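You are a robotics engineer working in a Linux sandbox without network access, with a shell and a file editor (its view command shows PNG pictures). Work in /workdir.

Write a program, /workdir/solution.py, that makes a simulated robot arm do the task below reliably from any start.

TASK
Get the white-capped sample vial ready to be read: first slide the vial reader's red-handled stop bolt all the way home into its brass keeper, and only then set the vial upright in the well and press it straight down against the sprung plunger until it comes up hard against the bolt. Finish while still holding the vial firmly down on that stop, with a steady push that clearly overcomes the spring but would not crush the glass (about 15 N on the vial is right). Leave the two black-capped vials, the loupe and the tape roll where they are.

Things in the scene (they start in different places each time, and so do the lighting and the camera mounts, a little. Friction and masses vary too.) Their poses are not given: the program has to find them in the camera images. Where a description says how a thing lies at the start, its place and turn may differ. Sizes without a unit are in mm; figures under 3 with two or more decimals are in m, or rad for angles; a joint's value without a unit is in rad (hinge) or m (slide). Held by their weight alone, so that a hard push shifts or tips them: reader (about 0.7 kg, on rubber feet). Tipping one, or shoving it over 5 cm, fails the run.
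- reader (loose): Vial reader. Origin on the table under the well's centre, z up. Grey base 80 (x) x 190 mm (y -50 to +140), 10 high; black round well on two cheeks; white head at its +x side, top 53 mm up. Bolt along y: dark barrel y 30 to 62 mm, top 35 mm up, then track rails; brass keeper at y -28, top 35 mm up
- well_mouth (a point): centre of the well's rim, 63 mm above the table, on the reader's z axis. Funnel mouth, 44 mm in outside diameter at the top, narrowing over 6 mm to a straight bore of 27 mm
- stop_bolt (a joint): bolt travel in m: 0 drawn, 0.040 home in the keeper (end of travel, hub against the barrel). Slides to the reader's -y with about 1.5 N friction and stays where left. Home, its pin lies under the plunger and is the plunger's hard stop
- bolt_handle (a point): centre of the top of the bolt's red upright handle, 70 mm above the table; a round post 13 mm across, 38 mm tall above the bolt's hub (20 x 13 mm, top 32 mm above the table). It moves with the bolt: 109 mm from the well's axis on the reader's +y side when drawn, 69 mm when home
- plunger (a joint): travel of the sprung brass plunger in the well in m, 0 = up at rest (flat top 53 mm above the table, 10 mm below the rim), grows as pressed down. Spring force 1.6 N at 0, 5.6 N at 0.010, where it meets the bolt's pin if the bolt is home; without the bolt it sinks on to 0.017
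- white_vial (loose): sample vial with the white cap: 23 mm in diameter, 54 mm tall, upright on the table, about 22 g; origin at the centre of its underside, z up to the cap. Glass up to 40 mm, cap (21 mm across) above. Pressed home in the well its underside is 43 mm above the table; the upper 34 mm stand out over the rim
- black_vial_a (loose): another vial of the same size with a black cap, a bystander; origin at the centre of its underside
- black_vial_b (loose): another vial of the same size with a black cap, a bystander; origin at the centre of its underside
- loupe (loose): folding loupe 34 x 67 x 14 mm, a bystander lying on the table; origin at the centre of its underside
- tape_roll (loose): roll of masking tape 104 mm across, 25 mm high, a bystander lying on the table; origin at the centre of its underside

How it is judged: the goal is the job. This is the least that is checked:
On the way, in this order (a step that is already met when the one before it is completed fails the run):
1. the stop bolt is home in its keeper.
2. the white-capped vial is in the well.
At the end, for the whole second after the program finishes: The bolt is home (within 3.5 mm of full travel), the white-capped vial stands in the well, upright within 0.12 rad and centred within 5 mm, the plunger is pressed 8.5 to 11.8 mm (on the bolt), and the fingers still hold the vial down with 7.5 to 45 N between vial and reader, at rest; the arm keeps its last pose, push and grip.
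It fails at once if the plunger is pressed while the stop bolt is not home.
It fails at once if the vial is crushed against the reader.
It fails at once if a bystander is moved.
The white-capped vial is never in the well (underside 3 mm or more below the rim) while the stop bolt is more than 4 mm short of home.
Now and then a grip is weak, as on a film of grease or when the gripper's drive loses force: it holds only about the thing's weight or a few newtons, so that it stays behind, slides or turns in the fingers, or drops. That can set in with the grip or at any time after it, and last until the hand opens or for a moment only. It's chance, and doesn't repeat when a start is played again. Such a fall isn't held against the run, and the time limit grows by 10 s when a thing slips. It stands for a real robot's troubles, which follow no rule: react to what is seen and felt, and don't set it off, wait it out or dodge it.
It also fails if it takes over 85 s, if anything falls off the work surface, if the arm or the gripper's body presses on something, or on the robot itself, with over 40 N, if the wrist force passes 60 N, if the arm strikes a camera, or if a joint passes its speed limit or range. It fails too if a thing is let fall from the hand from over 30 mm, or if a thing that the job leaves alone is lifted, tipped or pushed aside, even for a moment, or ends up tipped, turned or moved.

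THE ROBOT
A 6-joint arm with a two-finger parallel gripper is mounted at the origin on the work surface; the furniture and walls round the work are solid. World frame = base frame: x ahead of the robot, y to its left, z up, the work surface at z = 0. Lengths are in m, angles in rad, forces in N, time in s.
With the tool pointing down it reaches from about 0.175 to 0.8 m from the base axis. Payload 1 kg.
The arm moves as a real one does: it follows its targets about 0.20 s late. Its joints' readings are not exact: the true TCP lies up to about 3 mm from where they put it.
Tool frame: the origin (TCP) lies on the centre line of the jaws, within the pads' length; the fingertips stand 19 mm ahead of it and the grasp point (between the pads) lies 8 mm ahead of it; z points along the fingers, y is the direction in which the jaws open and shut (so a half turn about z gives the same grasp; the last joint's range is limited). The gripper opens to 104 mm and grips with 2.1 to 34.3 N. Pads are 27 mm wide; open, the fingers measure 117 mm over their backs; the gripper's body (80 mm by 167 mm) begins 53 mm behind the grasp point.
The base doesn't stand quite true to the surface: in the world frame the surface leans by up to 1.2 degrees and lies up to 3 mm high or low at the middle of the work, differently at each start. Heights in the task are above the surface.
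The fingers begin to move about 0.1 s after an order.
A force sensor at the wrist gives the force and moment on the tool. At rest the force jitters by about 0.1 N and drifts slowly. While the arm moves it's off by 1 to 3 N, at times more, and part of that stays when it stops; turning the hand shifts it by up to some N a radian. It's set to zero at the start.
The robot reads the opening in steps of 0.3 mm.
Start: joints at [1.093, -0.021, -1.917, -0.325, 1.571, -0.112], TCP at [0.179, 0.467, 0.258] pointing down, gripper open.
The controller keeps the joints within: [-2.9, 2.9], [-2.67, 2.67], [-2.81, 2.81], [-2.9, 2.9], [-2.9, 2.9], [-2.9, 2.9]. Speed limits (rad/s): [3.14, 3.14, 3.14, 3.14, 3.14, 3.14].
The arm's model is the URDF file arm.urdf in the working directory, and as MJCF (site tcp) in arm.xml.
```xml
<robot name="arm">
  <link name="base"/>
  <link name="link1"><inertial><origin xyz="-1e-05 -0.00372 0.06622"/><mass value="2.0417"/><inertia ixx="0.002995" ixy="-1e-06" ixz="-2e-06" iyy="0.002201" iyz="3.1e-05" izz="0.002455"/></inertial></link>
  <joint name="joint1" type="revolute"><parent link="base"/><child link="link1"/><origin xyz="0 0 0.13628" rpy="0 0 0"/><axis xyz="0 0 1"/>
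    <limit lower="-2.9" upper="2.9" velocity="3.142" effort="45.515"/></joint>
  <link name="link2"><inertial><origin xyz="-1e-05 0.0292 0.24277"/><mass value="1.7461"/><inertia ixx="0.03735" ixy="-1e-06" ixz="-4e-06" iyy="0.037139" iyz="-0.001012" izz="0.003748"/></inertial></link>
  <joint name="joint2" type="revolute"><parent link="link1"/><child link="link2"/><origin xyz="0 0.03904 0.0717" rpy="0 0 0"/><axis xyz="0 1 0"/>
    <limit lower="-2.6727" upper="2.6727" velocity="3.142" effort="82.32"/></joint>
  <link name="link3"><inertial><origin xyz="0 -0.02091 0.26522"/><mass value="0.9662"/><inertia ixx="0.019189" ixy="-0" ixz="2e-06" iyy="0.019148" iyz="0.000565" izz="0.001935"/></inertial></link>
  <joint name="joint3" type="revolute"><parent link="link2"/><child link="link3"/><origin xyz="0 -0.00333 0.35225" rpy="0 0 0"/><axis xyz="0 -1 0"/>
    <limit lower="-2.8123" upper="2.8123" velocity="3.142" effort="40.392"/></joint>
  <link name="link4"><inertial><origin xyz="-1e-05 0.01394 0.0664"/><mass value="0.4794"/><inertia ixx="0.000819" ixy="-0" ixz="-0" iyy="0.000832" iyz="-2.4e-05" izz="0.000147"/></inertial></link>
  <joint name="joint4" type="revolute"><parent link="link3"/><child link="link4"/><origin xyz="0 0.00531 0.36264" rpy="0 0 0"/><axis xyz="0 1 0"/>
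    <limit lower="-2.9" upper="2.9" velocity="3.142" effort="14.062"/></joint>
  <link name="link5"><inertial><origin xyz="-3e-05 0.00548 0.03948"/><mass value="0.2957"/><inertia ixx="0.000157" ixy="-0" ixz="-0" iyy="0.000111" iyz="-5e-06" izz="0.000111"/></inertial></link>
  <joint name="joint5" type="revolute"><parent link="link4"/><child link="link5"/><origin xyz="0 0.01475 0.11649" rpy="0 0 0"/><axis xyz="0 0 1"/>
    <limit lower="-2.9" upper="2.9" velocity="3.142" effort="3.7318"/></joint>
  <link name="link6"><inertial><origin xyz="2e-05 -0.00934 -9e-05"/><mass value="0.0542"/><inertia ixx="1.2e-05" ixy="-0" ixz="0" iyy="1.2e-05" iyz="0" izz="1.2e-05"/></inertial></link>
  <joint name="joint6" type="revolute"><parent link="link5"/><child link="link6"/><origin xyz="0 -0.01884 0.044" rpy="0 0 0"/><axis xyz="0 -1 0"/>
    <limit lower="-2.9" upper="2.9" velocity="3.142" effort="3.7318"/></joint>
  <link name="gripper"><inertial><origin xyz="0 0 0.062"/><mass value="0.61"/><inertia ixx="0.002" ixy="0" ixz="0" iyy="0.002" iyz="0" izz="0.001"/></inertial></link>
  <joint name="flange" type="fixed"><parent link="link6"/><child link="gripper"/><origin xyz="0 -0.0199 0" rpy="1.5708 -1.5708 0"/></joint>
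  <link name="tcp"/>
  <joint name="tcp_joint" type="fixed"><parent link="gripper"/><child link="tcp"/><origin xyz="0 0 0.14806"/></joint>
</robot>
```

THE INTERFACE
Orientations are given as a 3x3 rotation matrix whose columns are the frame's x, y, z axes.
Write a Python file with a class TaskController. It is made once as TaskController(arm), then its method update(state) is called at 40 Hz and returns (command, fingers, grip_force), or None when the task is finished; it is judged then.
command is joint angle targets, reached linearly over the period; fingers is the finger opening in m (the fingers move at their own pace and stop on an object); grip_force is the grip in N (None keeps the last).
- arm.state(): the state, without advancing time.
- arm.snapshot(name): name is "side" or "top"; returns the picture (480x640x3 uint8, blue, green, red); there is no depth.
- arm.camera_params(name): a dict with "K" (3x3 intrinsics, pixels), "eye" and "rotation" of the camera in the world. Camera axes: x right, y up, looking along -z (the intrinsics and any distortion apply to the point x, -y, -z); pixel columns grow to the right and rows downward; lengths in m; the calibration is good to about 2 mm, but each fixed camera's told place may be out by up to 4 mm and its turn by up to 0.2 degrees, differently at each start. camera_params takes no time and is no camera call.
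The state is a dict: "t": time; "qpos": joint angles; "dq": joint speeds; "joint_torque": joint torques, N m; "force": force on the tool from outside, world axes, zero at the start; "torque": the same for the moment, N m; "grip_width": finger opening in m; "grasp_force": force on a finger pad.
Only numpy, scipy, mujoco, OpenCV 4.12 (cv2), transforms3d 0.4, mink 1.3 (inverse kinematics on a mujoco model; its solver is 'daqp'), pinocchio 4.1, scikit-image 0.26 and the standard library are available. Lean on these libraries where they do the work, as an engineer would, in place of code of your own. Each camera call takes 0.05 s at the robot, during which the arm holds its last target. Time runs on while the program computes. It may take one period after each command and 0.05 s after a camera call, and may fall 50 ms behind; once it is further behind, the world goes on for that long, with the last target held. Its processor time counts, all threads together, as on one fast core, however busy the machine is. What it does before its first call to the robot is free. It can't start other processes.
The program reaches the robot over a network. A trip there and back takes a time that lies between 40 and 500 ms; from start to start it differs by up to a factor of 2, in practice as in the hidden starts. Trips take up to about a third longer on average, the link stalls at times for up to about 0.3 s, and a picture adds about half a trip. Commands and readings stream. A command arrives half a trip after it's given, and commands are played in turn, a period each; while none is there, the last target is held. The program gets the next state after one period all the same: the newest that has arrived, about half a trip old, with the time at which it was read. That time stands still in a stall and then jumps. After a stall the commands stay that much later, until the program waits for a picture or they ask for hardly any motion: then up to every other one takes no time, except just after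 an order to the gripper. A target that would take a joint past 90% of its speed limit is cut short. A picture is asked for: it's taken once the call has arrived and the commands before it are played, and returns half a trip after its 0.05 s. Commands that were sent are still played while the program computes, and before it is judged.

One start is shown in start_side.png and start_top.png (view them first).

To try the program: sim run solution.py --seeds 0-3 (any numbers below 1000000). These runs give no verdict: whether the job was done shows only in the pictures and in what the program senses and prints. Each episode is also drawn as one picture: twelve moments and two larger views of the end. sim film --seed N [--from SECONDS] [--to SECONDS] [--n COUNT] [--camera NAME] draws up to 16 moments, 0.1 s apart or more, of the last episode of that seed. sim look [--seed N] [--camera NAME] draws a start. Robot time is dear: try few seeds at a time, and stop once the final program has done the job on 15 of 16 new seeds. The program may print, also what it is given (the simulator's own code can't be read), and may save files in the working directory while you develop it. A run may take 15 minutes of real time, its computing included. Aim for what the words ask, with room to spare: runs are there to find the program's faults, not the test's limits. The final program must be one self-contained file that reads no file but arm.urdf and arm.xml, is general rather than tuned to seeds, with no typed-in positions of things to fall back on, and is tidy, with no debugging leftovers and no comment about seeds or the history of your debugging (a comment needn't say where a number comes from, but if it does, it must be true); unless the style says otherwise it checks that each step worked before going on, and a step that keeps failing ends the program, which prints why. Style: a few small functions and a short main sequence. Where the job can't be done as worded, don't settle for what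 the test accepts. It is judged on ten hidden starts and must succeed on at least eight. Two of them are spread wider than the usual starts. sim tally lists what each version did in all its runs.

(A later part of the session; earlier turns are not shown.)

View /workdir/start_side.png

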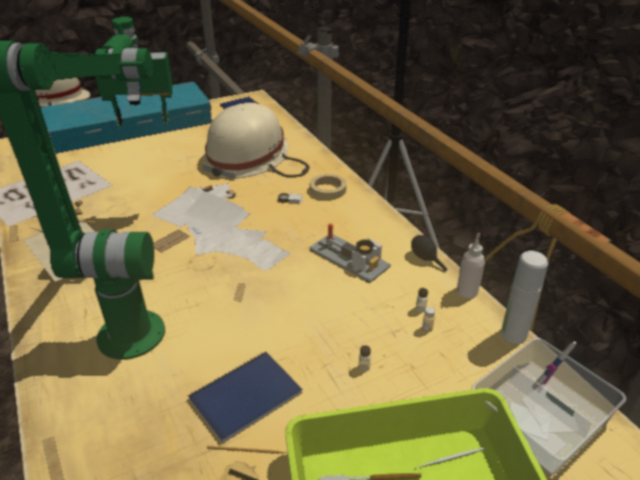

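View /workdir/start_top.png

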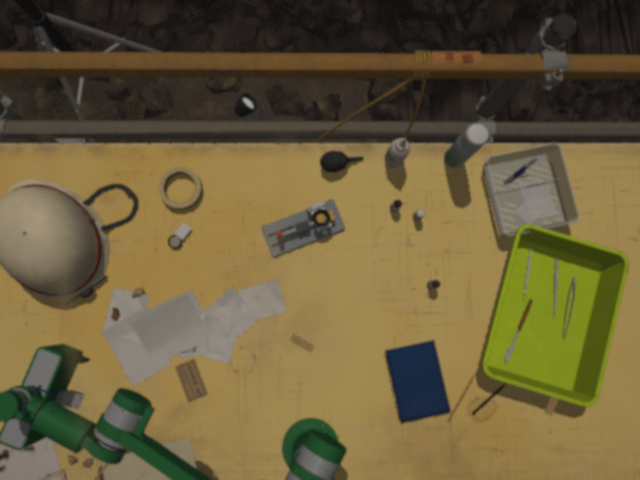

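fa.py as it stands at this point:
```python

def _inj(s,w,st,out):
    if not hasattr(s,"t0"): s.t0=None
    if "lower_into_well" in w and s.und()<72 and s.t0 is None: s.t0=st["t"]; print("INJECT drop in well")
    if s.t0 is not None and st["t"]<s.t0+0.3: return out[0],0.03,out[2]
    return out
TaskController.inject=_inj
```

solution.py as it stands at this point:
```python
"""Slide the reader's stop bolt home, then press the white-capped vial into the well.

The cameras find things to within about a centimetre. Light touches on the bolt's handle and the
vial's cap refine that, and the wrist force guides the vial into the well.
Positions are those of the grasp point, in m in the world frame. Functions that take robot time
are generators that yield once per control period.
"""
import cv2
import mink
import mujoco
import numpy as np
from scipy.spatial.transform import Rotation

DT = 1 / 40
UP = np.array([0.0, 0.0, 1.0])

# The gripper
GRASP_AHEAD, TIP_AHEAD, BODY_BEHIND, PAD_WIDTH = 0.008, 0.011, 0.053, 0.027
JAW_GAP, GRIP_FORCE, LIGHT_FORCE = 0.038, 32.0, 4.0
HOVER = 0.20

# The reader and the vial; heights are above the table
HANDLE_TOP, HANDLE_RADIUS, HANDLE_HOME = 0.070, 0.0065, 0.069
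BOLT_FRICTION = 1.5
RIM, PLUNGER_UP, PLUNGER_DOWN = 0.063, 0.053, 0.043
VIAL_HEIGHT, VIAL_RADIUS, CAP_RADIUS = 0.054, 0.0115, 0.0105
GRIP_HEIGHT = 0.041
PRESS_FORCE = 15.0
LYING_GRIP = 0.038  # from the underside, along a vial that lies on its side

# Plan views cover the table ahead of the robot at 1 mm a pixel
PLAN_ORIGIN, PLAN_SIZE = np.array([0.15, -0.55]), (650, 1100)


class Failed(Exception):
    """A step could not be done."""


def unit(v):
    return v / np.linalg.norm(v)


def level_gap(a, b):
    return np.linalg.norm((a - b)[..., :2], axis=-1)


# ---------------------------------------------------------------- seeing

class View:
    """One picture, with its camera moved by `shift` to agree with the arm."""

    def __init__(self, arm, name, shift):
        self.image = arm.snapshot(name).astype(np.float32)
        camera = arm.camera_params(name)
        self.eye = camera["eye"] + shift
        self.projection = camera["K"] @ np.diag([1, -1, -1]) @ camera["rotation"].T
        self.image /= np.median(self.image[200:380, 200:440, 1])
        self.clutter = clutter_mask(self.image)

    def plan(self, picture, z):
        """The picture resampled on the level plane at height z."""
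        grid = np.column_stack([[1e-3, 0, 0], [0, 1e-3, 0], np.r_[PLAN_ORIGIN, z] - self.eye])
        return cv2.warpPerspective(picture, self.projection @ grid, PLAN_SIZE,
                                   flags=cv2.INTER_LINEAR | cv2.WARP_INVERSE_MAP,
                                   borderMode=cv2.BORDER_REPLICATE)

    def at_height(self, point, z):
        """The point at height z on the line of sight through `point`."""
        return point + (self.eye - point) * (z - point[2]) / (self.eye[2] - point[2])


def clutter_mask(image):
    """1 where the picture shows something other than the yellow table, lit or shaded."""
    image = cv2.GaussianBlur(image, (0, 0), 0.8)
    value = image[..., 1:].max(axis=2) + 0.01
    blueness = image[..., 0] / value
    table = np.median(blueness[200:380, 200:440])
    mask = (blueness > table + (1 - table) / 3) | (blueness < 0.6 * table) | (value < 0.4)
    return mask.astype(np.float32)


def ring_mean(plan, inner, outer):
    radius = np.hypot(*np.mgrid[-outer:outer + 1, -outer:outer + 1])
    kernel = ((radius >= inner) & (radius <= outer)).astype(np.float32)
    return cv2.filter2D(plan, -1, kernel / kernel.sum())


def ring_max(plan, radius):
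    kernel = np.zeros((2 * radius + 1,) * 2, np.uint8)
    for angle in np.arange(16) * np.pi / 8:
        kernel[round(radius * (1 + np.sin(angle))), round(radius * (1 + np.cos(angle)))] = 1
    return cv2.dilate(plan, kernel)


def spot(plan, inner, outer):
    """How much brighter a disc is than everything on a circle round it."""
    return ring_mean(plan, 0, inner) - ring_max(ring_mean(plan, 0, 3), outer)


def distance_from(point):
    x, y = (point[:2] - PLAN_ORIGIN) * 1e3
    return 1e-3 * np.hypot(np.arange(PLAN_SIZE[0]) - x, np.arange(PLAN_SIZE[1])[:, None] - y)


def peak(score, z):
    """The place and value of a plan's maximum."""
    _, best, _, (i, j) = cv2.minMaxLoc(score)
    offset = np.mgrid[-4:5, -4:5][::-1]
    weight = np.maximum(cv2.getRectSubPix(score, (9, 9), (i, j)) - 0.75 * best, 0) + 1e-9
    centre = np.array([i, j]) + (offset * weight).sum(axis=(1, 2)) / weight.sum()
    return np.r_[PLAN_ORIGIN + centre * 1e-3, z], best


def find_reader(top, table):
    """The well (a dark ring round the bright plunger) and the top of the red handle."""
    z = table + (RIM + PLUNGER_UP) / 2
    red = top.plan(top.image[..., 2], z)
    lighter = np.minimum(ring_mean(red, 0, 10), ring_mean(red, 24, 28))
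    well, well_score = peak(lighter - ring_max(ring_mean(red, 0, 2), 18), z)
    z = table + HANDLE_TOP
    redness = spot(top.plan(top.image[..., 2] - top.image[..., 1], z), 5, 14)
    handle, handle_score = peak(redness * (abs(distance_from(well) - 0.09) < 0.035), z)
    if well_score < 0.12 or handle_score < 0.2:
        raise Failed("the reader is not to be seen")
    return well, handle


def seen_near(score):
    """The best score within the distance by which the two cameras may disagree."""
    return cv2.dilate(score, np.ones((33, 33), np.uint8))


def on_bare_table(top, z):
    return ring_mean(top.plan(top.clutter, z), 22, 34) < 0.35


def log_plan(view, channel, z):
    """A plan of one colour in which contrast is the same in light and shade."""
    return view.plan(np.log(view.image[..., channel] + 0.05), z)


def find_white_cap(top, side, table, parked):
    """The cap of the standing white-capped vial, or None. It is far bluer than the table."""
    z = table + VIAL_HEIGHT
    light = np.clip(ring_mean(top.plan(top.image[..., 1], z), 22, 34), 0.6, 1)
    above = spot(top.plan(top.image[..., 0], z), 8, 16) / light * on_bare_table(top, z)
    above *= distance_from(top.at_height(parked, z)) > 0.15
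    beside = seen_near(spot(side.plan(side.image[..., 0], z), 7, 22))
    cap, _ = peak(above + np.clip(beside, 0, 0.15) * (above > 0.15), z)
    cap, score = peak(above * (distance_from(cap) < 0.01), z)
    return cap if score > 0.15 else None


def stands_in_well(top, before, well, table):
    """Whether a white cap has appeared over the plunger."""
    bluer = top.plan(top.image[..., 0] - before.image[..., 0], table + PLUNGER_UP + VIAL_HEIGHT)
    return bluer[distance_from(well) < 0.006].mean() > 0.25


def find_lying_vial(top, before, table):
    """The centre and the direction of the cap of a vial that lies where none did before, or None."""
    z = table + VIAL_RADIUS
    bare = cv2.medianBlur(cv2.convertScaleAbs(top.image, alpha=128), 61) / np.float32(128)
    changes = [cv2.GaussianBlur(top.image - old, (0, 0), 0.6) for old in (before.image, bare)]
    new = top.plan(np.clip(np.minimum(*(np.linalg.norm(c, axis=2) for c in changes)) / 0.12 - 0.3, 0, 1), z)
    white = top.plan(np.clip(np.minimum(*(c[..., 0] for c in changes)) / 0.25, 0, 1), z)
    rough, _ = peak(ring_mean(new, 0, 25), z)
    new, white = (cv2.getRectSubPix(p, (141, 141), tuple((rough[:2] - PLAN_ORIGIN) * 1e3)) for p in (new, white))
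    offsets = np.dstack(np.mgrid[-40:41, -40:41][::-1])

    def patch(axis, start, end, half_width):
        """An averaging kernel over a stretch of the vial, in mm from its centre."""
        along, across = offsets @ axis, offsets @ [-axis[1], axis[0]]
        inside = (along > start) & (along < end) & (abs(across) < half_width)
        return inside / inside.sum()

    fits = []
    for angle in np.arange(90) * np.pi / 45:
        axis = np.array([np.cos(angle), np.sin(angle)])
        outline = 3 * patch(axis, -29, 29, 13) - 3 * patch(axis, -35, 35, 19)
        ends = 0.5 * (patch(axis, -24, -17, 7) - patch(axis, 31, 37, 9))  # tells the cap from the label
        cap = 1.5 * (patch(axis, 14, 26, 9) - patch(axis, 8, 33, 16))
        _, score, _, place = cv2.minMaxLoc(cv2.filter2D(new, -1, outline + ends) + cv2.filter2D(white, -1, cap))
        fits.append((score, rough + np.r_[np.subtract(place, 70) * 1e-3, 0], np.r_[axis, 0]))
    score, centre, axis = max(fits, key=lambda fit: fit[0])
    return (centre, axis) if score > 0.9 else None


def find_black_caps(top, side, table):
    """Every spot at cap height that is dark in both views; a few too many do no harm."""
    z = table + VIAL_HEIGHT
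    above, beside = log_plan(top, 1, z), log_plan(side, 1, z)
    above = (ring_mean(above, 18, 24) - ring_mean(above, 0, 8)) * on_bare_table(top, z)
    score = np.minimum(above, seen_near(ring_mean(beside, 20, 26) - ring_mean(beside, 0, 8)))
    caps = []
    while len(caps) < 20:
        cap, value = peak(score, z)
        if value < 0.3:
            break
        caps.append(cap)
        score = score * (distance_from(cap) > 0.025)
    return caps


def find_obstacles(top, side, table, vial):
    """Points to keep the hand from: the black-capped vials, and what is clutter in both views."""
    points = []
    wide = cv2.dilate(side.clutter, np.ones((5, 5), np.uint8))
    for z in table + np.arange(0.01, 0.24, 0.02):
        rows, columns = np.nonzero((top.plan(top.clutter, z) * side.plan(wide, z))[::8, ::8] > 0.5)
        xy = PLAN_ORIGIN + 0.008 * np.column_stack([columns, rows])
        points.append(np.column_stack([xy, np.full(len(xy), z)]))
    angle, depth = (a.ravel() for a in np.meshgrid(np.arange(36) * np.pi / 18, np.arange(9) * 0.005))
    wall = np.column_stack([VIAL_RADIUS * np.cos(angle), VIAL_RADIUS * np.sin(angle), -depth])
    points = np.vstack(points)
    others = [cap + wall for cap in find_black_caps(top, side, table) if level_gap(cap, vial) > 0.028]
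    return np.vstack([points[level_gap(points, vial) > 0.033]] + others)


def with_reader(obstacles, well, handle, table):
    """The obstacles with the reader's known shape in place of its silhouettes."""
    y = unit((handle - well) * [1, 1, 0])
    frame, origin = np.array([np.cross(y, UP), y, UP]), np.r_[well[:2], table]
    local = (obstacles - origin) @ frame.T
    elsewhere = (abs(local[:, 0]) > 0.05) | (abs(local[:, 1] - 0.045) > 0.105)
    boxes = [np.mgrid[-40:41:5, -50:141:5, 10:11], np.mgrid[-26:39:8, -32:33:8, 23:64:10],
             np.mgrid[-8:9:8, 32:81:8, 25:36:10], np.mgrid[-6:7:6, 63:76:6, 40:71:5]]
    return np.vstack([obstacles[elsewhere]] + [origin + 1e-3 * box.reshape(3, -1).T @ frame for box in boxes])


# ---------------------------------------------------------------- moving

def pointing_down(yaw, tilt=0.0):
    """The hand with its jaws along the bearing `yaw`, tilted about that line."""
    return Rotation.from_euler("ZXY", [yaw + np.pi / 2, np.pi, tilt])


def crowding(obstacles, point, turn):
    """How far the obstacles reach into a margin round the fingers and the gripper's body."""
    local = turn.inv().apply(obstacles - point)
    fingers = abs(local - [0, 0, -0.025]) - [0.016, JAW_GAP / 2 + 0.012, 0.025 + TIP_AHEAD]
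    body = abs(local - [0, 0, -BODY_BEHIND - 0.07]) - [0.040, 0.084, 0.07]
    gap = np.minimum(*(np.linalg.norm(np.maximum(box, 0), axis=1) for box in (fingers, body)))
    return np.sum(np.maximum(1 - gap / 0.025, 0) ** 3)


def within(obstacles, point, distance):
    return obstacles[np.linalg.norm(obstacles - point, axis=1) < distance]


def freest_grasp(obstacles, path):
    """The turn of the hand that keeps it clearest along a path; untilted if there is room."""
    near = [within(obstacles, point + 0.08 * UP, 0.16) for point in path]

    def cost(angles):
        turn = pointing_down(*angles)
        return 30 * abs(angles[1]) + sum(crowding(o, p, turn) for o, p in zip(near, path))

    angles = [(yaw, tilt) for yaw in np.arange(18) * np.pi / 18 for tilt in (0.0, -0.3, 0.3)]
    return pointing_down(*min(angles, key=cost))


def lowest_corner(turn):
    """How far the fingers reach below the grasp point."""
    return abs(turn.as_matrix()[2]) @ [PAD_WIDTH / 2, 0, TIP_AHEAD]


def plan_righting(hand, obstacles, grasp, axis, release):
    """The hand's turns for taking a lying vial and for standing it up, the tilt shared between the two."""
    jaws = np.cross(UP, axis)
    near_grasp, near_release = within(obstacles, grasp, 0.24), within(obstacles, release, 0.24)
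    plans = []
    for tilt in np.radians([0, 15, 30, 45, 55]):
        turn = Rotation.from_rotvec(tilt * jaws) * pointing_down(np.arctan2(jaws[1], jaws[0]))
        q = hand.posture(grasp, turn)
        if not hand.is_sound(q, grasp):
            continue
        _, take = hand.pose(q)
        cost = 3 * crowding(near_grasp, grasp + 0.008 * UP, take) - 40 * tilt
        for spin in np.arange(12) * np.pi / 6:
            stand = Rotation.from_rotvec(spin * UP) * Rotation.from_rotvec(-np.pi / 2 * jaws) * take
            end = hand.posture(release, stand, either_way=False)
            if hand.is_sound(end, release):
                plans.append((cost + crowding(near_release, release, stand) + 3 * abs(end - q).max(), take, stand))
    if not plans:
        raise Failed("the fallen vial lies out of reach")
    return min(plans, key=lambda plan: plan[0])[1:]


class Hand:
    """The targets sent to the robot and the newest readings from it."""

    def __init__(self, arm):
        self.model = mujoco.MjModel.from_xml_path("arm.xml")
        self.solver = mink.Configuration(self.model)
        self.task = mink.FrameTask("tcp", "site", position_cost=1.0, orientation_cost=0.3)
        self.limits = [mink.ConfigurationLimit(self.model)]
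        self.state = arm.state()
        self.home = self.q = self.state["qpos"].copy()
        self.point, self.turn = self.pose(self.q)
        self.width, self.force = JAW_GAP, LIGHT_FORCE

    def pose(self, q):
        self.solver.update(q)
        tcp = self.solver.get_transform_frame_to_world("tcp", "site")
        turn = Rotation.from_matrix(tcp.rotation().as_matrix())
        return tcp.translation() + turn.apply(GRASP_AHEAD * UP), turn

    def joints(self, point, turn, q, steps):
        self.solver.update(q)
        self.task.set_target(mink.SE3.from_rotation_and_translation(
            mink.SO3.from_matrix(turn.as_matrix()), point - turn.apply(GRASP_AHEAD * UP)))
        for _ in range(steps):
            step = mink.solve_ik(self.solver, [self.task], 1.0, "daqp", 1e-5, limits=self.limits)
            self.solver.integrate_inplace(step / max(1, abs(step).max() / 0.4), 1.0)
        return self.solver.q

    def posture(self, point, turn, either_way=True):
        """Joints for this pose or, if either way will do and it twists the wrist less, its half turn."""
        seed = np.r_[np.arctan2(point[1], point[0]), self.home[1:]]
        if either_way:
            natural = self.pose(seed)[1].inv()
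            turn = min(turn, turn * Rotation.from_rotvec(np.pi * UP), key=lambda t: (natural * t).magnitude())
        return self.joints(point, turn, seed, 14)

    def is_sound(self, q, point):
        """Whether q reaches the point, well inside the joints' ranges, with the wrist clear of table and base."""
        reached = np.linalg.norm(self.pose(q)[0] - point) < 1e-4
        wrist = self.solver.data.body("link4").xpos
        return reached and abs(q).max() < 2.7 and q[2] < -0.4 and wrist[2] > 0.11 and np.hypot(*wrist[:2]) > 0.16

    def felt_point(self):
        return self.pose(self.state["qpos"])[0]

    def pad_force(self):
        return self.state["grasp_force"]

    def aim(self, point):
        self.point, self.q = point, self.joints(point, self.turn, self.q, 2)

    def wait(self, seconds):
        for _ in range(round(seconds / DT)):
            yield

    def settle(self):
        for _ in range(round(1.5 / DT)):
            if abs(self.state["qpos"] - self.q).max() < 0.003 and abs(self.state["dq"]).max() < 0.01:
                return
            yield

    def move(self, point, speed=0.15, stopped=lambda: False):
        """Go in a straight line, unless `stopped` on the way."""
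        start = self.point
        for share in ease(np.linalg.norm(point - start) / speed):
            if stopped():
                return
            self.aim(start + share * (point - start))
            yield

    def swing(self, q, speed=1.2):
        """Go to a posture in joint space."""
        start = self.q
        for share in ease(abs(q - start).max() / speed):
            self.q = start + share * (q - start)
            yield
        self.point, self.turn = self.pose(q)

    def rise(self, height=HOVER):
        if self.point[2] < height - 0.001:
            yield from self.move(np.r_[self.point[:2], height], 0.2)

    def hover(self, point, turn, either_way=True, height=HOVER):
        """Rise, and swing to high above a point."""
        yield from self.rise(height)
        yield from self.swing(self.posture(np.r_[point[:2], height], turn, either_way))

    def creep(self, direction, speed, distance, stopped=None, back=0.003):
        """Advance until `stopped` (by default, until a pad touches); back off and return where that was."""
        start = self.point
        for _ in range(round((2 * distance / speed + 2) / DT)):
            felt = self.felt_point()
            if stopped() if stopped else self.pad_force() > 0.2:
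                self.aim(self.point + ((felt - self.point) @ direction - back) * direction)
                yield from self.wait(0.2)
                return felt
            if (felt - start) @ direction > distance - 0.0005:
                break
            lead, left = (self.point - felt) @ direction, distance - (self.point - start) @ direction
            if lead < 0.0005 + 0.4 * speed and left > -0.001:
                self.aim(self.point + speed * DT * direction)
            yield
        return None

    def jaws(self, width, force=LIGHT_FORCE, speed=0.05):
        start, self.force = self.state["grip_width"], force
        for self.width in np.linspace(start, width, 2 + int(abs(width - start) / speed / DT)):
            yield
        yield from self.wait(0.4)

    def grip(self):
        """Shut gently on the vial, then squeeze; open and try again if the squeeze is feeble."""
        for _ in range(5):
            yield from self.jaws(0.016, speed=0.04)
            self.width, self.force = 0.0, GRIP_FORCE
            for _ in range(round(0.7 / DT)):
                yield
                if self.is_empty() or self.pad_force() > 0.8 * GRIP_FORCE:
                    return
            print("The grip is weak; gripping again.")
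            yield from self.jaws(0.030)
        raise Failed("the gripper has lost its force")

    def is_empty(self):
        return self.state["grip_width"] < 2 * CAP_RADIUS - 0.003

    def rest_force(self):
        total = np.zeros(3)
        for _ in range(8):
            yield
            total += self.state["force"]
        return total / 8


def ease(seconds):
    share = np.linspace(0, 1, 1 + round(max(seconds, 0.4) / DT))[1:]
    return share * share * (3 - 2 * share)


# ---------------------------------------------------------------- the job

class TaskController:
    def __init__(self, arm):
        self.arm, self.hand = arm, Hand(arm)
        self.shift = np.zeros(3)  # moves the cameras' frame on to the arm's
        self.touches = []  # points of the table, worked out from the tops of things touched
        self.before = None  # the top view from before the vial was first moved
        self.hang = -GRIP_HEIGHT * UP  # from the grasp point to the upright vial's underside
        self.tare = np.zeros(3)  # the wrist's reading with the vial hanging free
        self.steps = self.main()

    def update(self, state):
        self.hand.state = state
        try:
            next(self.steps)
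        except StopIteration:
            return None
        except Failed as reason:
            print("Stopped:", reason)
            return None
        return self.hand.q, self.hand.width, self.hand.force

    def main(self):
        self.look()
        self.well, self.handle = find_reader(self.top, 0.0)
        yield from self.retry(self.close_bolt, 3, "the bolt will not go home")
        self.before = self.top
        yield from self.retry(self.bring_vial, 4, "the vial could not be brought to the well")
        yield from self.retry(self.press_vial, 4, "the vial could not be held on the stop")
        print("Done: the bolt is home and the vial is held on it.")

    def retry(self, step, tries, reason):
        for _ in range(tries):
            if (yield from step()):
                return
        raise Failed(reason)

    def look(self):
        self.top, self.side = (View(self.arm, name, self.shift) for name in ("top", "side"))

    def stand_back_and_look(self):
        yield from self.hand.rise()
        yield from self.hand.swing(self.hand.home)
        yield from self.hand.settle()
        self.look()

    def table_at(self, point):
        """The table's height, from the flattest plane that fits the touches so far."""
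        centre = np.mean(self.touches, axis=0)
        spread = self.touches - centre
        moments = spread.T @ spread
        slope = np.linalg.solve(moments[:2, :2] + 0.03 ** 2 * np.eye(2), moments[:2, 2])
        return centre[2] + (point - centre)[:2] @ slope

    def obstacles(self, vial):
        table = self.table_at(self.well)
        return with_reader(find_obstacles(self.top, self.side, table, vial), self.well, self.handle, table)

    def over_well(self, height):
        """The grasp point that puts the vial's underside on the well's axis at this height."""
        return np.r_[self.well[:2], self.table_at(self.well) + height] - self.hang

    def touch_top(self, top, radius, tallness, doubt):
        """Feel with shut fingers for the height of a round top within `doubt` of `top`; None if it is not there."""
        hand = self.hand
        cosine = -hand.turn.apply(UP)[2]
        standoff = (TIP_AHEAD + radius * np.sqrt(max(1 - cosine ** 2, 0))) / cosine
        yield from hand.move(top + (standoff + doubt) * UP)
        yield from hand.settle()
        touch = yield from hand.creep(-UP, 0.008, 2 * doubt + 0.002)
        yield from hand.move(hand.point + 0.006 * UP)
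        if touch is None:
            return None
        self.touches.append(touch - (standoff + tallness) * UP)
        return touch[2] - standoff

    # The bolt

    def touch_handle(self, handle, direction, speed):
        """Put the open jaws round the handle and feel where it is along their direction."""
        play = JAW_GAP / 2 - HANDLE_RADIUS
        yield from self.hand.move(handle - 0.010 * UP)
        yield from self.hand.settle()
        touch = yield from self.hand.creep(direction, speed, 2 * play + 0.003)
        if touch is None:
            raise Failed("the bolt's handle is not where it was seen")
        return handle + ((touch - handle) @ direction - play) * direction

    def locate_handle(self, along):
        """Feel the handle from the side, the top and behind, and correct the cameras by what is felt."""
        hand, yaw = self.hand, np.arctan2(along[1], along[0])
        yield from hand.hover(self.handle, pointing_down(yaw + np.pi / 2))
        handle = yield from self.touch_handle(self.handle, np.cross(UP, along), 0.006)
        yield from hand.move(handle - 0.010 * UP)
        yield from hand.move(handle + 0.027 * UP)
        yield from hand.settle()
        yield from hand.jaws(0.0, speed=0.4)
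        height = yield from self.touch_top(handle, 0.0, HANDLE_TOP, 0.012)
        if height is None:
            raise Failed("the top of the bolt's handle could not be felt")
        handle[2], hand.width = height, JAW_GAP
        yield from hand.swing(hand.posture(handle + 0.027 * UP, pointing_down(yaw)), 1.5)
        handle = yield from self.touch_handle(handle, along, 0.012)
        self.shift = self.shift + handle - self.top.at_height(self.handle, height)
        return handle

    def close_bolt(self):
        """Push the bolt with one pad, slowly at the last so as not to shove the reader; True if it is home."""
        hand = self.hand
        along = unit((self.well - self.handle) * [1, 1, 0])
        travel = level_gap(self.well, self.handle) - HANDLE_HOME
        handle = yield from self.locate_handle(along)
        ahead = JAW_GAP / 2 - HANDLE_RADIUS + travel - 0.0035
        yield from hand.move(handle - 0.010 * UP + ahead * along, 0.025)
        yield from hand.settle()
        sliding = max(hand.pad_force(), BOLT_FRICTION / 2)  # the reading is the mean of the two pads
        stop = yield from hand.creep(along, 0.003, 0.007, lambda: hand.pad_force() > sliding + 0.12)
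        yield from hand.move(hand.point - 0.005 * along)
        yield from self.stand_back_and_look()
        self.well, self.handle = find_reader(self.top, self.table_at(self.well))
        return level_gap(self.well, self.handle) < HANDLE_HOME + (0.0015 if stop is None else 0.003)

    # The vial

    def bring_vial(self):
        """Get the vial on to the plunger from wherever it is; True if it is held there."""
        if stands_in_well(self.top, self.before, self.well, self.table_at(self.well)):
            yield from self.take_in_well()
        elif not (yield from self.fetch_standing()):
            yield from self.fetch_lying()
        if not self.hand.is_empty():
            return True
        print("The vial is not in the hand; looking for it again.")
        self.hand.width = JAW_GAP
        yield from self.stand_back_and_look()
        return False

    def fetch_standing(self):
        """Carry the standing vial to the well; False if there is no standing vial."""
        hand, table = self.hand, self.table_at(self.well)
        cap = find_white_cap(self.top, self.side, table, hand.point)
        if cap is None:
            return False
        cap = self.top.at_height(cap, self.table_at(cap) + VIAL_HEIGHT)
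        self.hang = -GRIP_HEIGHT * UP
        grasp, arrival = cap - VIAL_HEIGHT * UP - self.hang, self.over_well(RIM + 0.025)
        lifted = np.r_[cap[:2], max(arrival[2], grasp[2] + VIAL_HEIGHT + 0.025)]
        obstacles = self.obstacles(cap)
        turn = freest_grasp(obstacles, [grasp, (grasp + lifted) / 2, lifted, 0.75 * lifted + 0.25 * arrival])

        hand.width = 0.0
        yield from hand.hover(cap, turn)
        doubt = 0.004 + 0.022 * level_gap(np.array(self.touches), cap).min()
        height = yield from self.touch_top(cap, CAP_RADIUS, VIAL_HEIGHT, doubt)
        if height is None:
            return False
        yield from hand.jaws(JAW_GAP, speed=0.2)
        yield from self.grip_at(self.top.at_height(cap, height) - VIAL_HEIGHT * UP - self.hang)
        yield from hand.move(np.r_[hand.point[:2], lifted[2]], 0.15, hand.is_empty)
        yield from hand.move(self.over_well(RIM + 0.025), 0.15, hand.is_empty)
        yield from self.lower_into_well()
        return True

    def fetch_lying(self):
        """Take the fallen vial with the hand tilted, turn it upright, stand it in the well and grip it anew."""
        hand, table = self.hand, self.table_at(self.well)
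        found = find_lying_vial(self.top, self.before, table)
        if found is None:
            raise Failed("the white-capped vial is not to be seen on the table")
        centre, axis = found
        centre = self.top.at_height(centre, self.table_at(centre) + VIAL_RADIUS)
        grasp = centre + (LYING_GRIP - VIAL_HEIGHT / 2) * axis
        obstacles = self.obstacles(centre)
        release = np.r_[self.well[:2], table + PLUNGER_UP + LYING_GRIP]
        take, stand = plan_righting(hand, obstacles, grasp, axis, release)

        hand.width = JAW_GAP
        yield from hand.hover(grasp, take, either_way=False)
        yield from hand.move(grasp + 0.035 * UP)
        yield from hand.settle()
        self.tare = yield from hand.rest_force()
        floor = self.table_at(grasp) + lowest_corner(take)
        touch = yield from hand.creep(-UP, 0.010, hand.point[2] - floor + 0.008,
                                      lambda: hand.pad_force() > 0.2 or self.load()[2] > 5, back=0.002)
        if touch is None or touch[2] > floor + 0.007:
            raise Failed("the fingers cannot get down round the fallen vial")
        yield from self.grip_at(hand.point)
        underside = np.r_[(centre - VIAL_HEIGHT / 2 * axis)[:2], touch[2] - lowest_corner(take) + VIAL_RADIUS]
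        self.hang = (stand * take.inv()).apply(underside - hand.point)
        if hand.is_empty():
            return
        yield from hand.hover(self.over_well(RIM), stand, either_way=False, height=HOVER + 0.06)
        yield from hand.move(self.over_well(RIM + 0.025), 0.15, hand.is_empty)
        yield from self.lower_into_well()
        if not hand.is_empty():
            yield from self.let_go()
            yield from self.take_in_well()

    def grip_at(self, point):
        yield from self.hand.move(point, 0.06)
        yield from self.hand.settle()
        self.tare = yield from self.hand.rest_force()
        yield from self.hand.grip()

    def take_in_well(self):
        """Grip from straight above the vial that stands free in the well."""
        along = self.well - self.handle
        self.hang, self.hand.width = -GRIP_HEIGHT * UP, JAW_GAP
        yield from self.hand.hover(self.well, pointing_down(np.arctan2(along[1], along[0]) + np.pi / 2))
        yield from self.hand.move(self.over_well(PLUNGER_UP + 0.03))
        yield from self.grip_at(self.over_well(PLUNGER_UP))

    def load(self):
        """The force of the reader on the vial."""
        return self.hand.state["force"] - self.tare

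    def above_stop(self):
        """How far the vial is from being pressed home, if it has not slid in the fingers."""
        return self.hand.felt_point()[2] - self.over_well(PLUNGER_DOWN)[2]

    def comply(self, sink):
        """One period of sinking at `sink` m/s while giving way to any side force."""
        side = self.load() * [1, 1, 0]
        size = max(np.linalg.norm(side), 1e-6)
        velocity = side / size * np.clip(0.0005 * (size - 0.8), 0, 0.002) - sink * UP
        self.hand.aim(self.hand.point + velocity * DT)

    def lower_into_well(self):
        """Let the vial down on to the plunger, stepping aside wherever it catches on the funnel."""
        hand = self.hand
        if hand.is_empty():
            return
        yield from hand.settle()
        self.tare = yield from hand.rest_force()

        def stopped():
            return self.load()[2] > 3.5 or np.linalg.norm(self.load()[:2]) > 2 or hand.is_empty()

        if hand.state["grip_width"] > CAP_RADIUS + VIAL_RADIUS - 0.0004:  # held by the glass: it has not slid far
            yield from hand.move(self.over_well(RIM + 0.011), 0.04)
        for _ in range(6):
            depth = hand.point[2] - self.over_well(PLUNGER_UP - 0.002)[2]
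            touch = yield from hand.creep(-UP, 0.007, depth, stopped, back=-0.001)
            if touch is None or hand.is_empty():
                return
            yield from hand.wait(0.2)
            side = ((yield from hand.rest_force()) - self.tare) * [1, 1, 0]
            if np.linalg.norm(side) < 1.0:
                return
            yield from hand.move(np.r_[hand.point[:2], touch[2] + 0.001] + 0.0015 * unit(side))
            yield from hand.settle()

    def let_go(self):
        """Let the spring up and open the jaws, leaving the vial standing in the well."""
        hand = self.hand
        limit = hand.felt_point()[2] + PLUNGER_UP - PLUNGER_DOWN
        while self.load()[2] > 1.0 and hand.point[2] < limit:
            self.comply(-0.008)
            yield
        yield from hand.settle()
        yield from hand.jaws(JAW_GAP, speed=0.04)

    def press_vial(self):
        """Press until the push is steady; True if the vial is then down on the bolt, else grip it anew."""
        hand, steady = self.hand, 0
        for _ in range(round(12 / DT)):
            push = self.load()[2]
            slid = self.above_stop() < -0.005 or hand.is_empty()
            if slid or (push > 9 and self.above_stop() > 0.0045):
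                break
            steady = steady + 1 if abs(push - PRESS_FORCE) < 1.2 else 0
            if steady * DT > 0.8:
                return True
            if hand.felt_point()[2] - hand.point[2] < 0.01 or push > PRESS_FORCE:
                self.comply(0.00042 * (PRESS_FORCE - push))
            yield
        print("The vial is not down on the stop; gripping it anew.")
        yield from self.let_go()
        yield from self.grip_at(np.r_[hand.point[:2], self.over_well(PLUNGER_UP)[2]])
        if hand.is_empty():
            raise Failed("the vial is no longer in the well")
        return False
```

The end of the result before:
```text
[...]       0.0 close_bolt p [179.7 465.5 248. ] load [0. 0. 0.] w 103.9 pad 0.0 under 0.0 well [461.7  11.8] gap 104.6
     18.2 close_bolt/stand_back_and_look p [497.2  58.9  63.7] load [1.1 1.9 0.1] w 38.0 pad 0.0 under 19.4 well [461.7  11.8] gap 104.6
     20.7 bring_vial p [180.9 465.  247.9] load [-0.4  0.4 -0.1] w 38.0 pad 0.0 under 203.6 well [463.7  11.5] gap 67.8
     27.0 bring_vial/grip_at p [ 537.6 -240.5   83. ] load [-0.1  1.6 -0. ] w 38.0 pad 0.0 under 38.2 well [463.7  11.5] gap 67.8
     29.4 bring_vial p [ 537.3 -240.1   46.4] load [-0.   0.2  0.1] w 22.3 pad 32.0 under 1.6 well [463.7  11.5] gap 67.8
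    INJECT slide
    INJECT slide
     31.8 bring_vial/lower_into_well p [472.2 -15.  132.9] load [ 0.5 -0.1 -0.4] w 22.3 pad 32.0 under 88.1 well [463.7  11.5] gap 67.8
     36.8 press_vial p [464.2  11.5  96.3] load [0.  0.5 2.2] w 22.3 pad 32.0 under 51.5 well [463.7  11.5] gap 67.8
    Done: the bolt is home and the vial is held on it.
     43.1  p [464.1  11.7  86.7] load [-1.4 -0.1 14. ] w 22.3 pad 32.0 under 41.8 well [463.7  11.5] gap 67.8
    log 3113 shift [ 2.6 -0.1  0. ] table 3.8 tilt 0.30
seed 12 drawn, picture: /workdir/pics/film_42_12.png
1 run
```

```bash
cd /workdir; sed -i 's/slid = self.above_stop() < -0.005 or hand.is_empty()/slipping = self.above_stop() < -0.005 or hand.pad_force() < GRIP_FORCE \/ 2/; s/if slid or (push/if slipping or (push/' solution.py
cat > fa.py <<'E'

def _inj(s,w,st,out):
    if not hasattr(s,"ph"): s.ph=0; s.real=s.hand.is_empty
    if "lower_into_well" in w and s.und()<74 and s.ph==0: s.ph=1; s.t0=st["t"]; print("INJECT drop in well")
    if s.ph==1 and st["t"]>s.t0+0.3: s.hand.is_empty=lambda:True
    if s.ph==1 and "stand_back_and_look" in w: s.ph=2; s.hand.is_empty=s.real
    return (out[0],0.03,out[2]) if s.ph==1 else out
TaskController.inject=_inj
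E
sed -i 's/s.k<2/s.k<4/; s/0.0238/0.024/' fc.py
for p in a:13 c:20; do f=${p%:*}; cat solution.py logtail.py f$f.py > dev$f.py; sim run dev$f.py --seeds ${p#*:}; done
```

```text
seed 13: ran (60.85 s, 0.6 s of it while the program computed)
  peaks (forces smoothed over 0.04 s; joint_speed as a share of its limit): {'wrist_N': 14.8, 'joint_speed': 0.64}
  printed:
      0.0 close_bolt p [177.1 466.6 248. ] load [0. 0. 0.] w 103.9 pad 0.0 under 0.0 well [571.  -71.8] gap 107.2
     18.1 close_bolt/stand_back_and_look p [582.2 -12.3  61.5] load [3.4 2.6 0.4] w 38.0 pad 0.0 under 19.5 well [571.  -71.8] gap 107.2
     20.4 bring_vial p [178.2 466.6 248.2] load [ 0.7 -0.  -0.1] w 38.0 pad 0.0 under 206.1 well [572.  -70.7] gap 68.1
     27.1 bring_vial/grip_at p [ 424.8 -194.3   74.6] load [ 4.7  2.5 -0.1] w 38.0 pad 0.0 under 32.7 well [572.  -70.7] gap 68.1
     29.5 bring_vial p [ 424.8 -194.6   41.7] load [ 0.2 -0.1 -0.4] w 22.3 pad 32.3 under -0.2 well [572.  -70.7] gap 68.1
     31.4 bring_vial/lower_into_well p [554.9 -82.8 130.3] load [ 0.3  1.5 -0. ] w 22.3 pad 32.0 under 88.4 well [572.  -70.7] gap 68.1
    INJECT drop in well
    The vial is not in the hand; looking for it again.
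     33.4 bring_vial/stand_back_and_look p [572.  -70.7 112.6] load [-0.1  0.1  0.1] w 30.0 pad 0.0 under 70.6 well [572.  -70.7] gap 68.1
     35.5 bring_vial/take_in_well p [178.1 466.5 247.9] load [-4.7 -2.   0.3] w 38.0 pad 0.0 under 206.0 well [572.  -70.7] gap 68.1
     37.6 bring_vial/take_in_well/grip_at p [572.7 -70.6 161.8] load [-5.1 -1.2  0.4] w 38.0 pad 0.0 under 119.8 well [572.  -70.7] gap 68.1
     39.9 press_vial p [572.  -70.7  94.9] load [ 0.2 -0.1 -0.1] w 22.3 pad 32.3 under 53.0 well [572.  -70.7] gap 68.1
    The vial is not down on the stop; gripping it anew.
     43.1 press_vial/let_go p [572.  -70.7  79.9] load [ 0.6 -0.2  3.1] w 22.3 pad 32.0 under 37.9 well [572.  -70.7] gap 68.1
     45.6 press_vial/grip_at p [572.  -70.7  88.1] load [-0.3 -0.1 -0.1] w 38.0 pad 0.0 under 46.2 well [572.  -70.7] gap 68.1
     47.6 press_vial p [572.  -70.7  94.9] load [ 0.  -0.1  0.1] w 22.3 pad 32.0 under 53.0 well [572.  -70.7] gap 68.1
    The vial is not down on the stop; gripping it anew.
     50.7 press_vial/let_go p [572.  -70.7  79.9] load [ 0.2 -0.1  3.3] w 22.3 pad 32.0 under 38.0 well [572.  -70.7] gap 68.1
     52.9 press_vial/grip_at p [572.  -70.7  87.6] load [-0.5  0.  -0.2] w 38.0 pad 0.0 under 45.7 well [572.  -70.7] gap 68.1
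     54.9 press_vial p [572.  -70.7  94.9] load [-0.1  0.1 -0.1] w 22.3 pad 32.0 under 53.0 well [572.  -70.7] gap 68.1
    Done: the bolt is home and the vial is held on it.
     59.5  p [572.8 -70.9  84. ] load [-1.9  0.4 13.9] w 22.3 pad 32.1 under 42.1 well [572.  -70.7] gap 68.1
    log 15262 shift [1.3 1.3 0. ] table 0.9 tilt 0.00
seed 13 drawn, picture: /workdir/pics/film_43_13.png
1 run
seed 20: ran (43.48 s, 1.61 s of it while the program computed)
  peaks (forces smoothed over 0.04 s; joint_speed as a share of its limit): {'wrist_N': 6.32, 'joint_speed': 0.67}
  printed:
      0.0 close_bolt p [179.2 464.5 246.8] load [0. 0. 0.] w 103.9 pad 0.0 under 0.0 well [557.7  45.4] gap 103.3
     19.3 close_bolt/stand_back_and_look p [542.9 105.3  62.2] load [ 5.4 -0.8  0.1] w 38.0 pad 0.0 under 19.1 well [557.7  45.4] gap 103.3
     21.4 bring_vial p [179.9 464.5 246.9] load [-0.2 -0.  -0.3] w 38.0 pad 0.0 under 203.9 well [562.5  52.5] gap 67.7
     27.9 bring_vial/grip_at p [ 463.9 -303.2   80. ] load [ 5.6 -9.7 -0.3] w 38.0 pad 0.0 under 36.2 well [562.5  52.5] gap 67.7
     30.2 bring_vial p [ 463.5 -302.2   47.2] load [-0.  -0.   0.1] w 22.3 pad 32.0 under 3.3 well [562.5  52.5] gap 67.7
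    INJECT slide
    INJECT slide
    INJECT slide
    INJECT slide
    The vial is not in the hand; looking for it again.
     33.1 bring_vial/stand_back_and_look p [555.3  28.5 132.2] load [-0.4  0.1  0.2] w 16.0 pad 0.0 under 88.4 well [562.5  52.5] gap 67.7
     35.9 bring_vial/fetch_lying p [180.2 464.1 246.8] load [-5.4  9.7 -0.3] w 38.0 pad 0.0 under 203.0 well [562.5  52.5] gap 67.7
    Stopped: the fingers cannot get down round the fallen vial
     42.1  p [581.   -9.3  31.6] load [ 0.9 -0.9  0.6] w 38.0 pad 0.4 under -12.3 well [562.5  52.5] gap 67.7
    log 18019 shift [5.2 7.3 0. ] table 2.9 tilt 0.26
seed 20 drawn, picture: /workdir/pics/film_44_20.png
1 run
```

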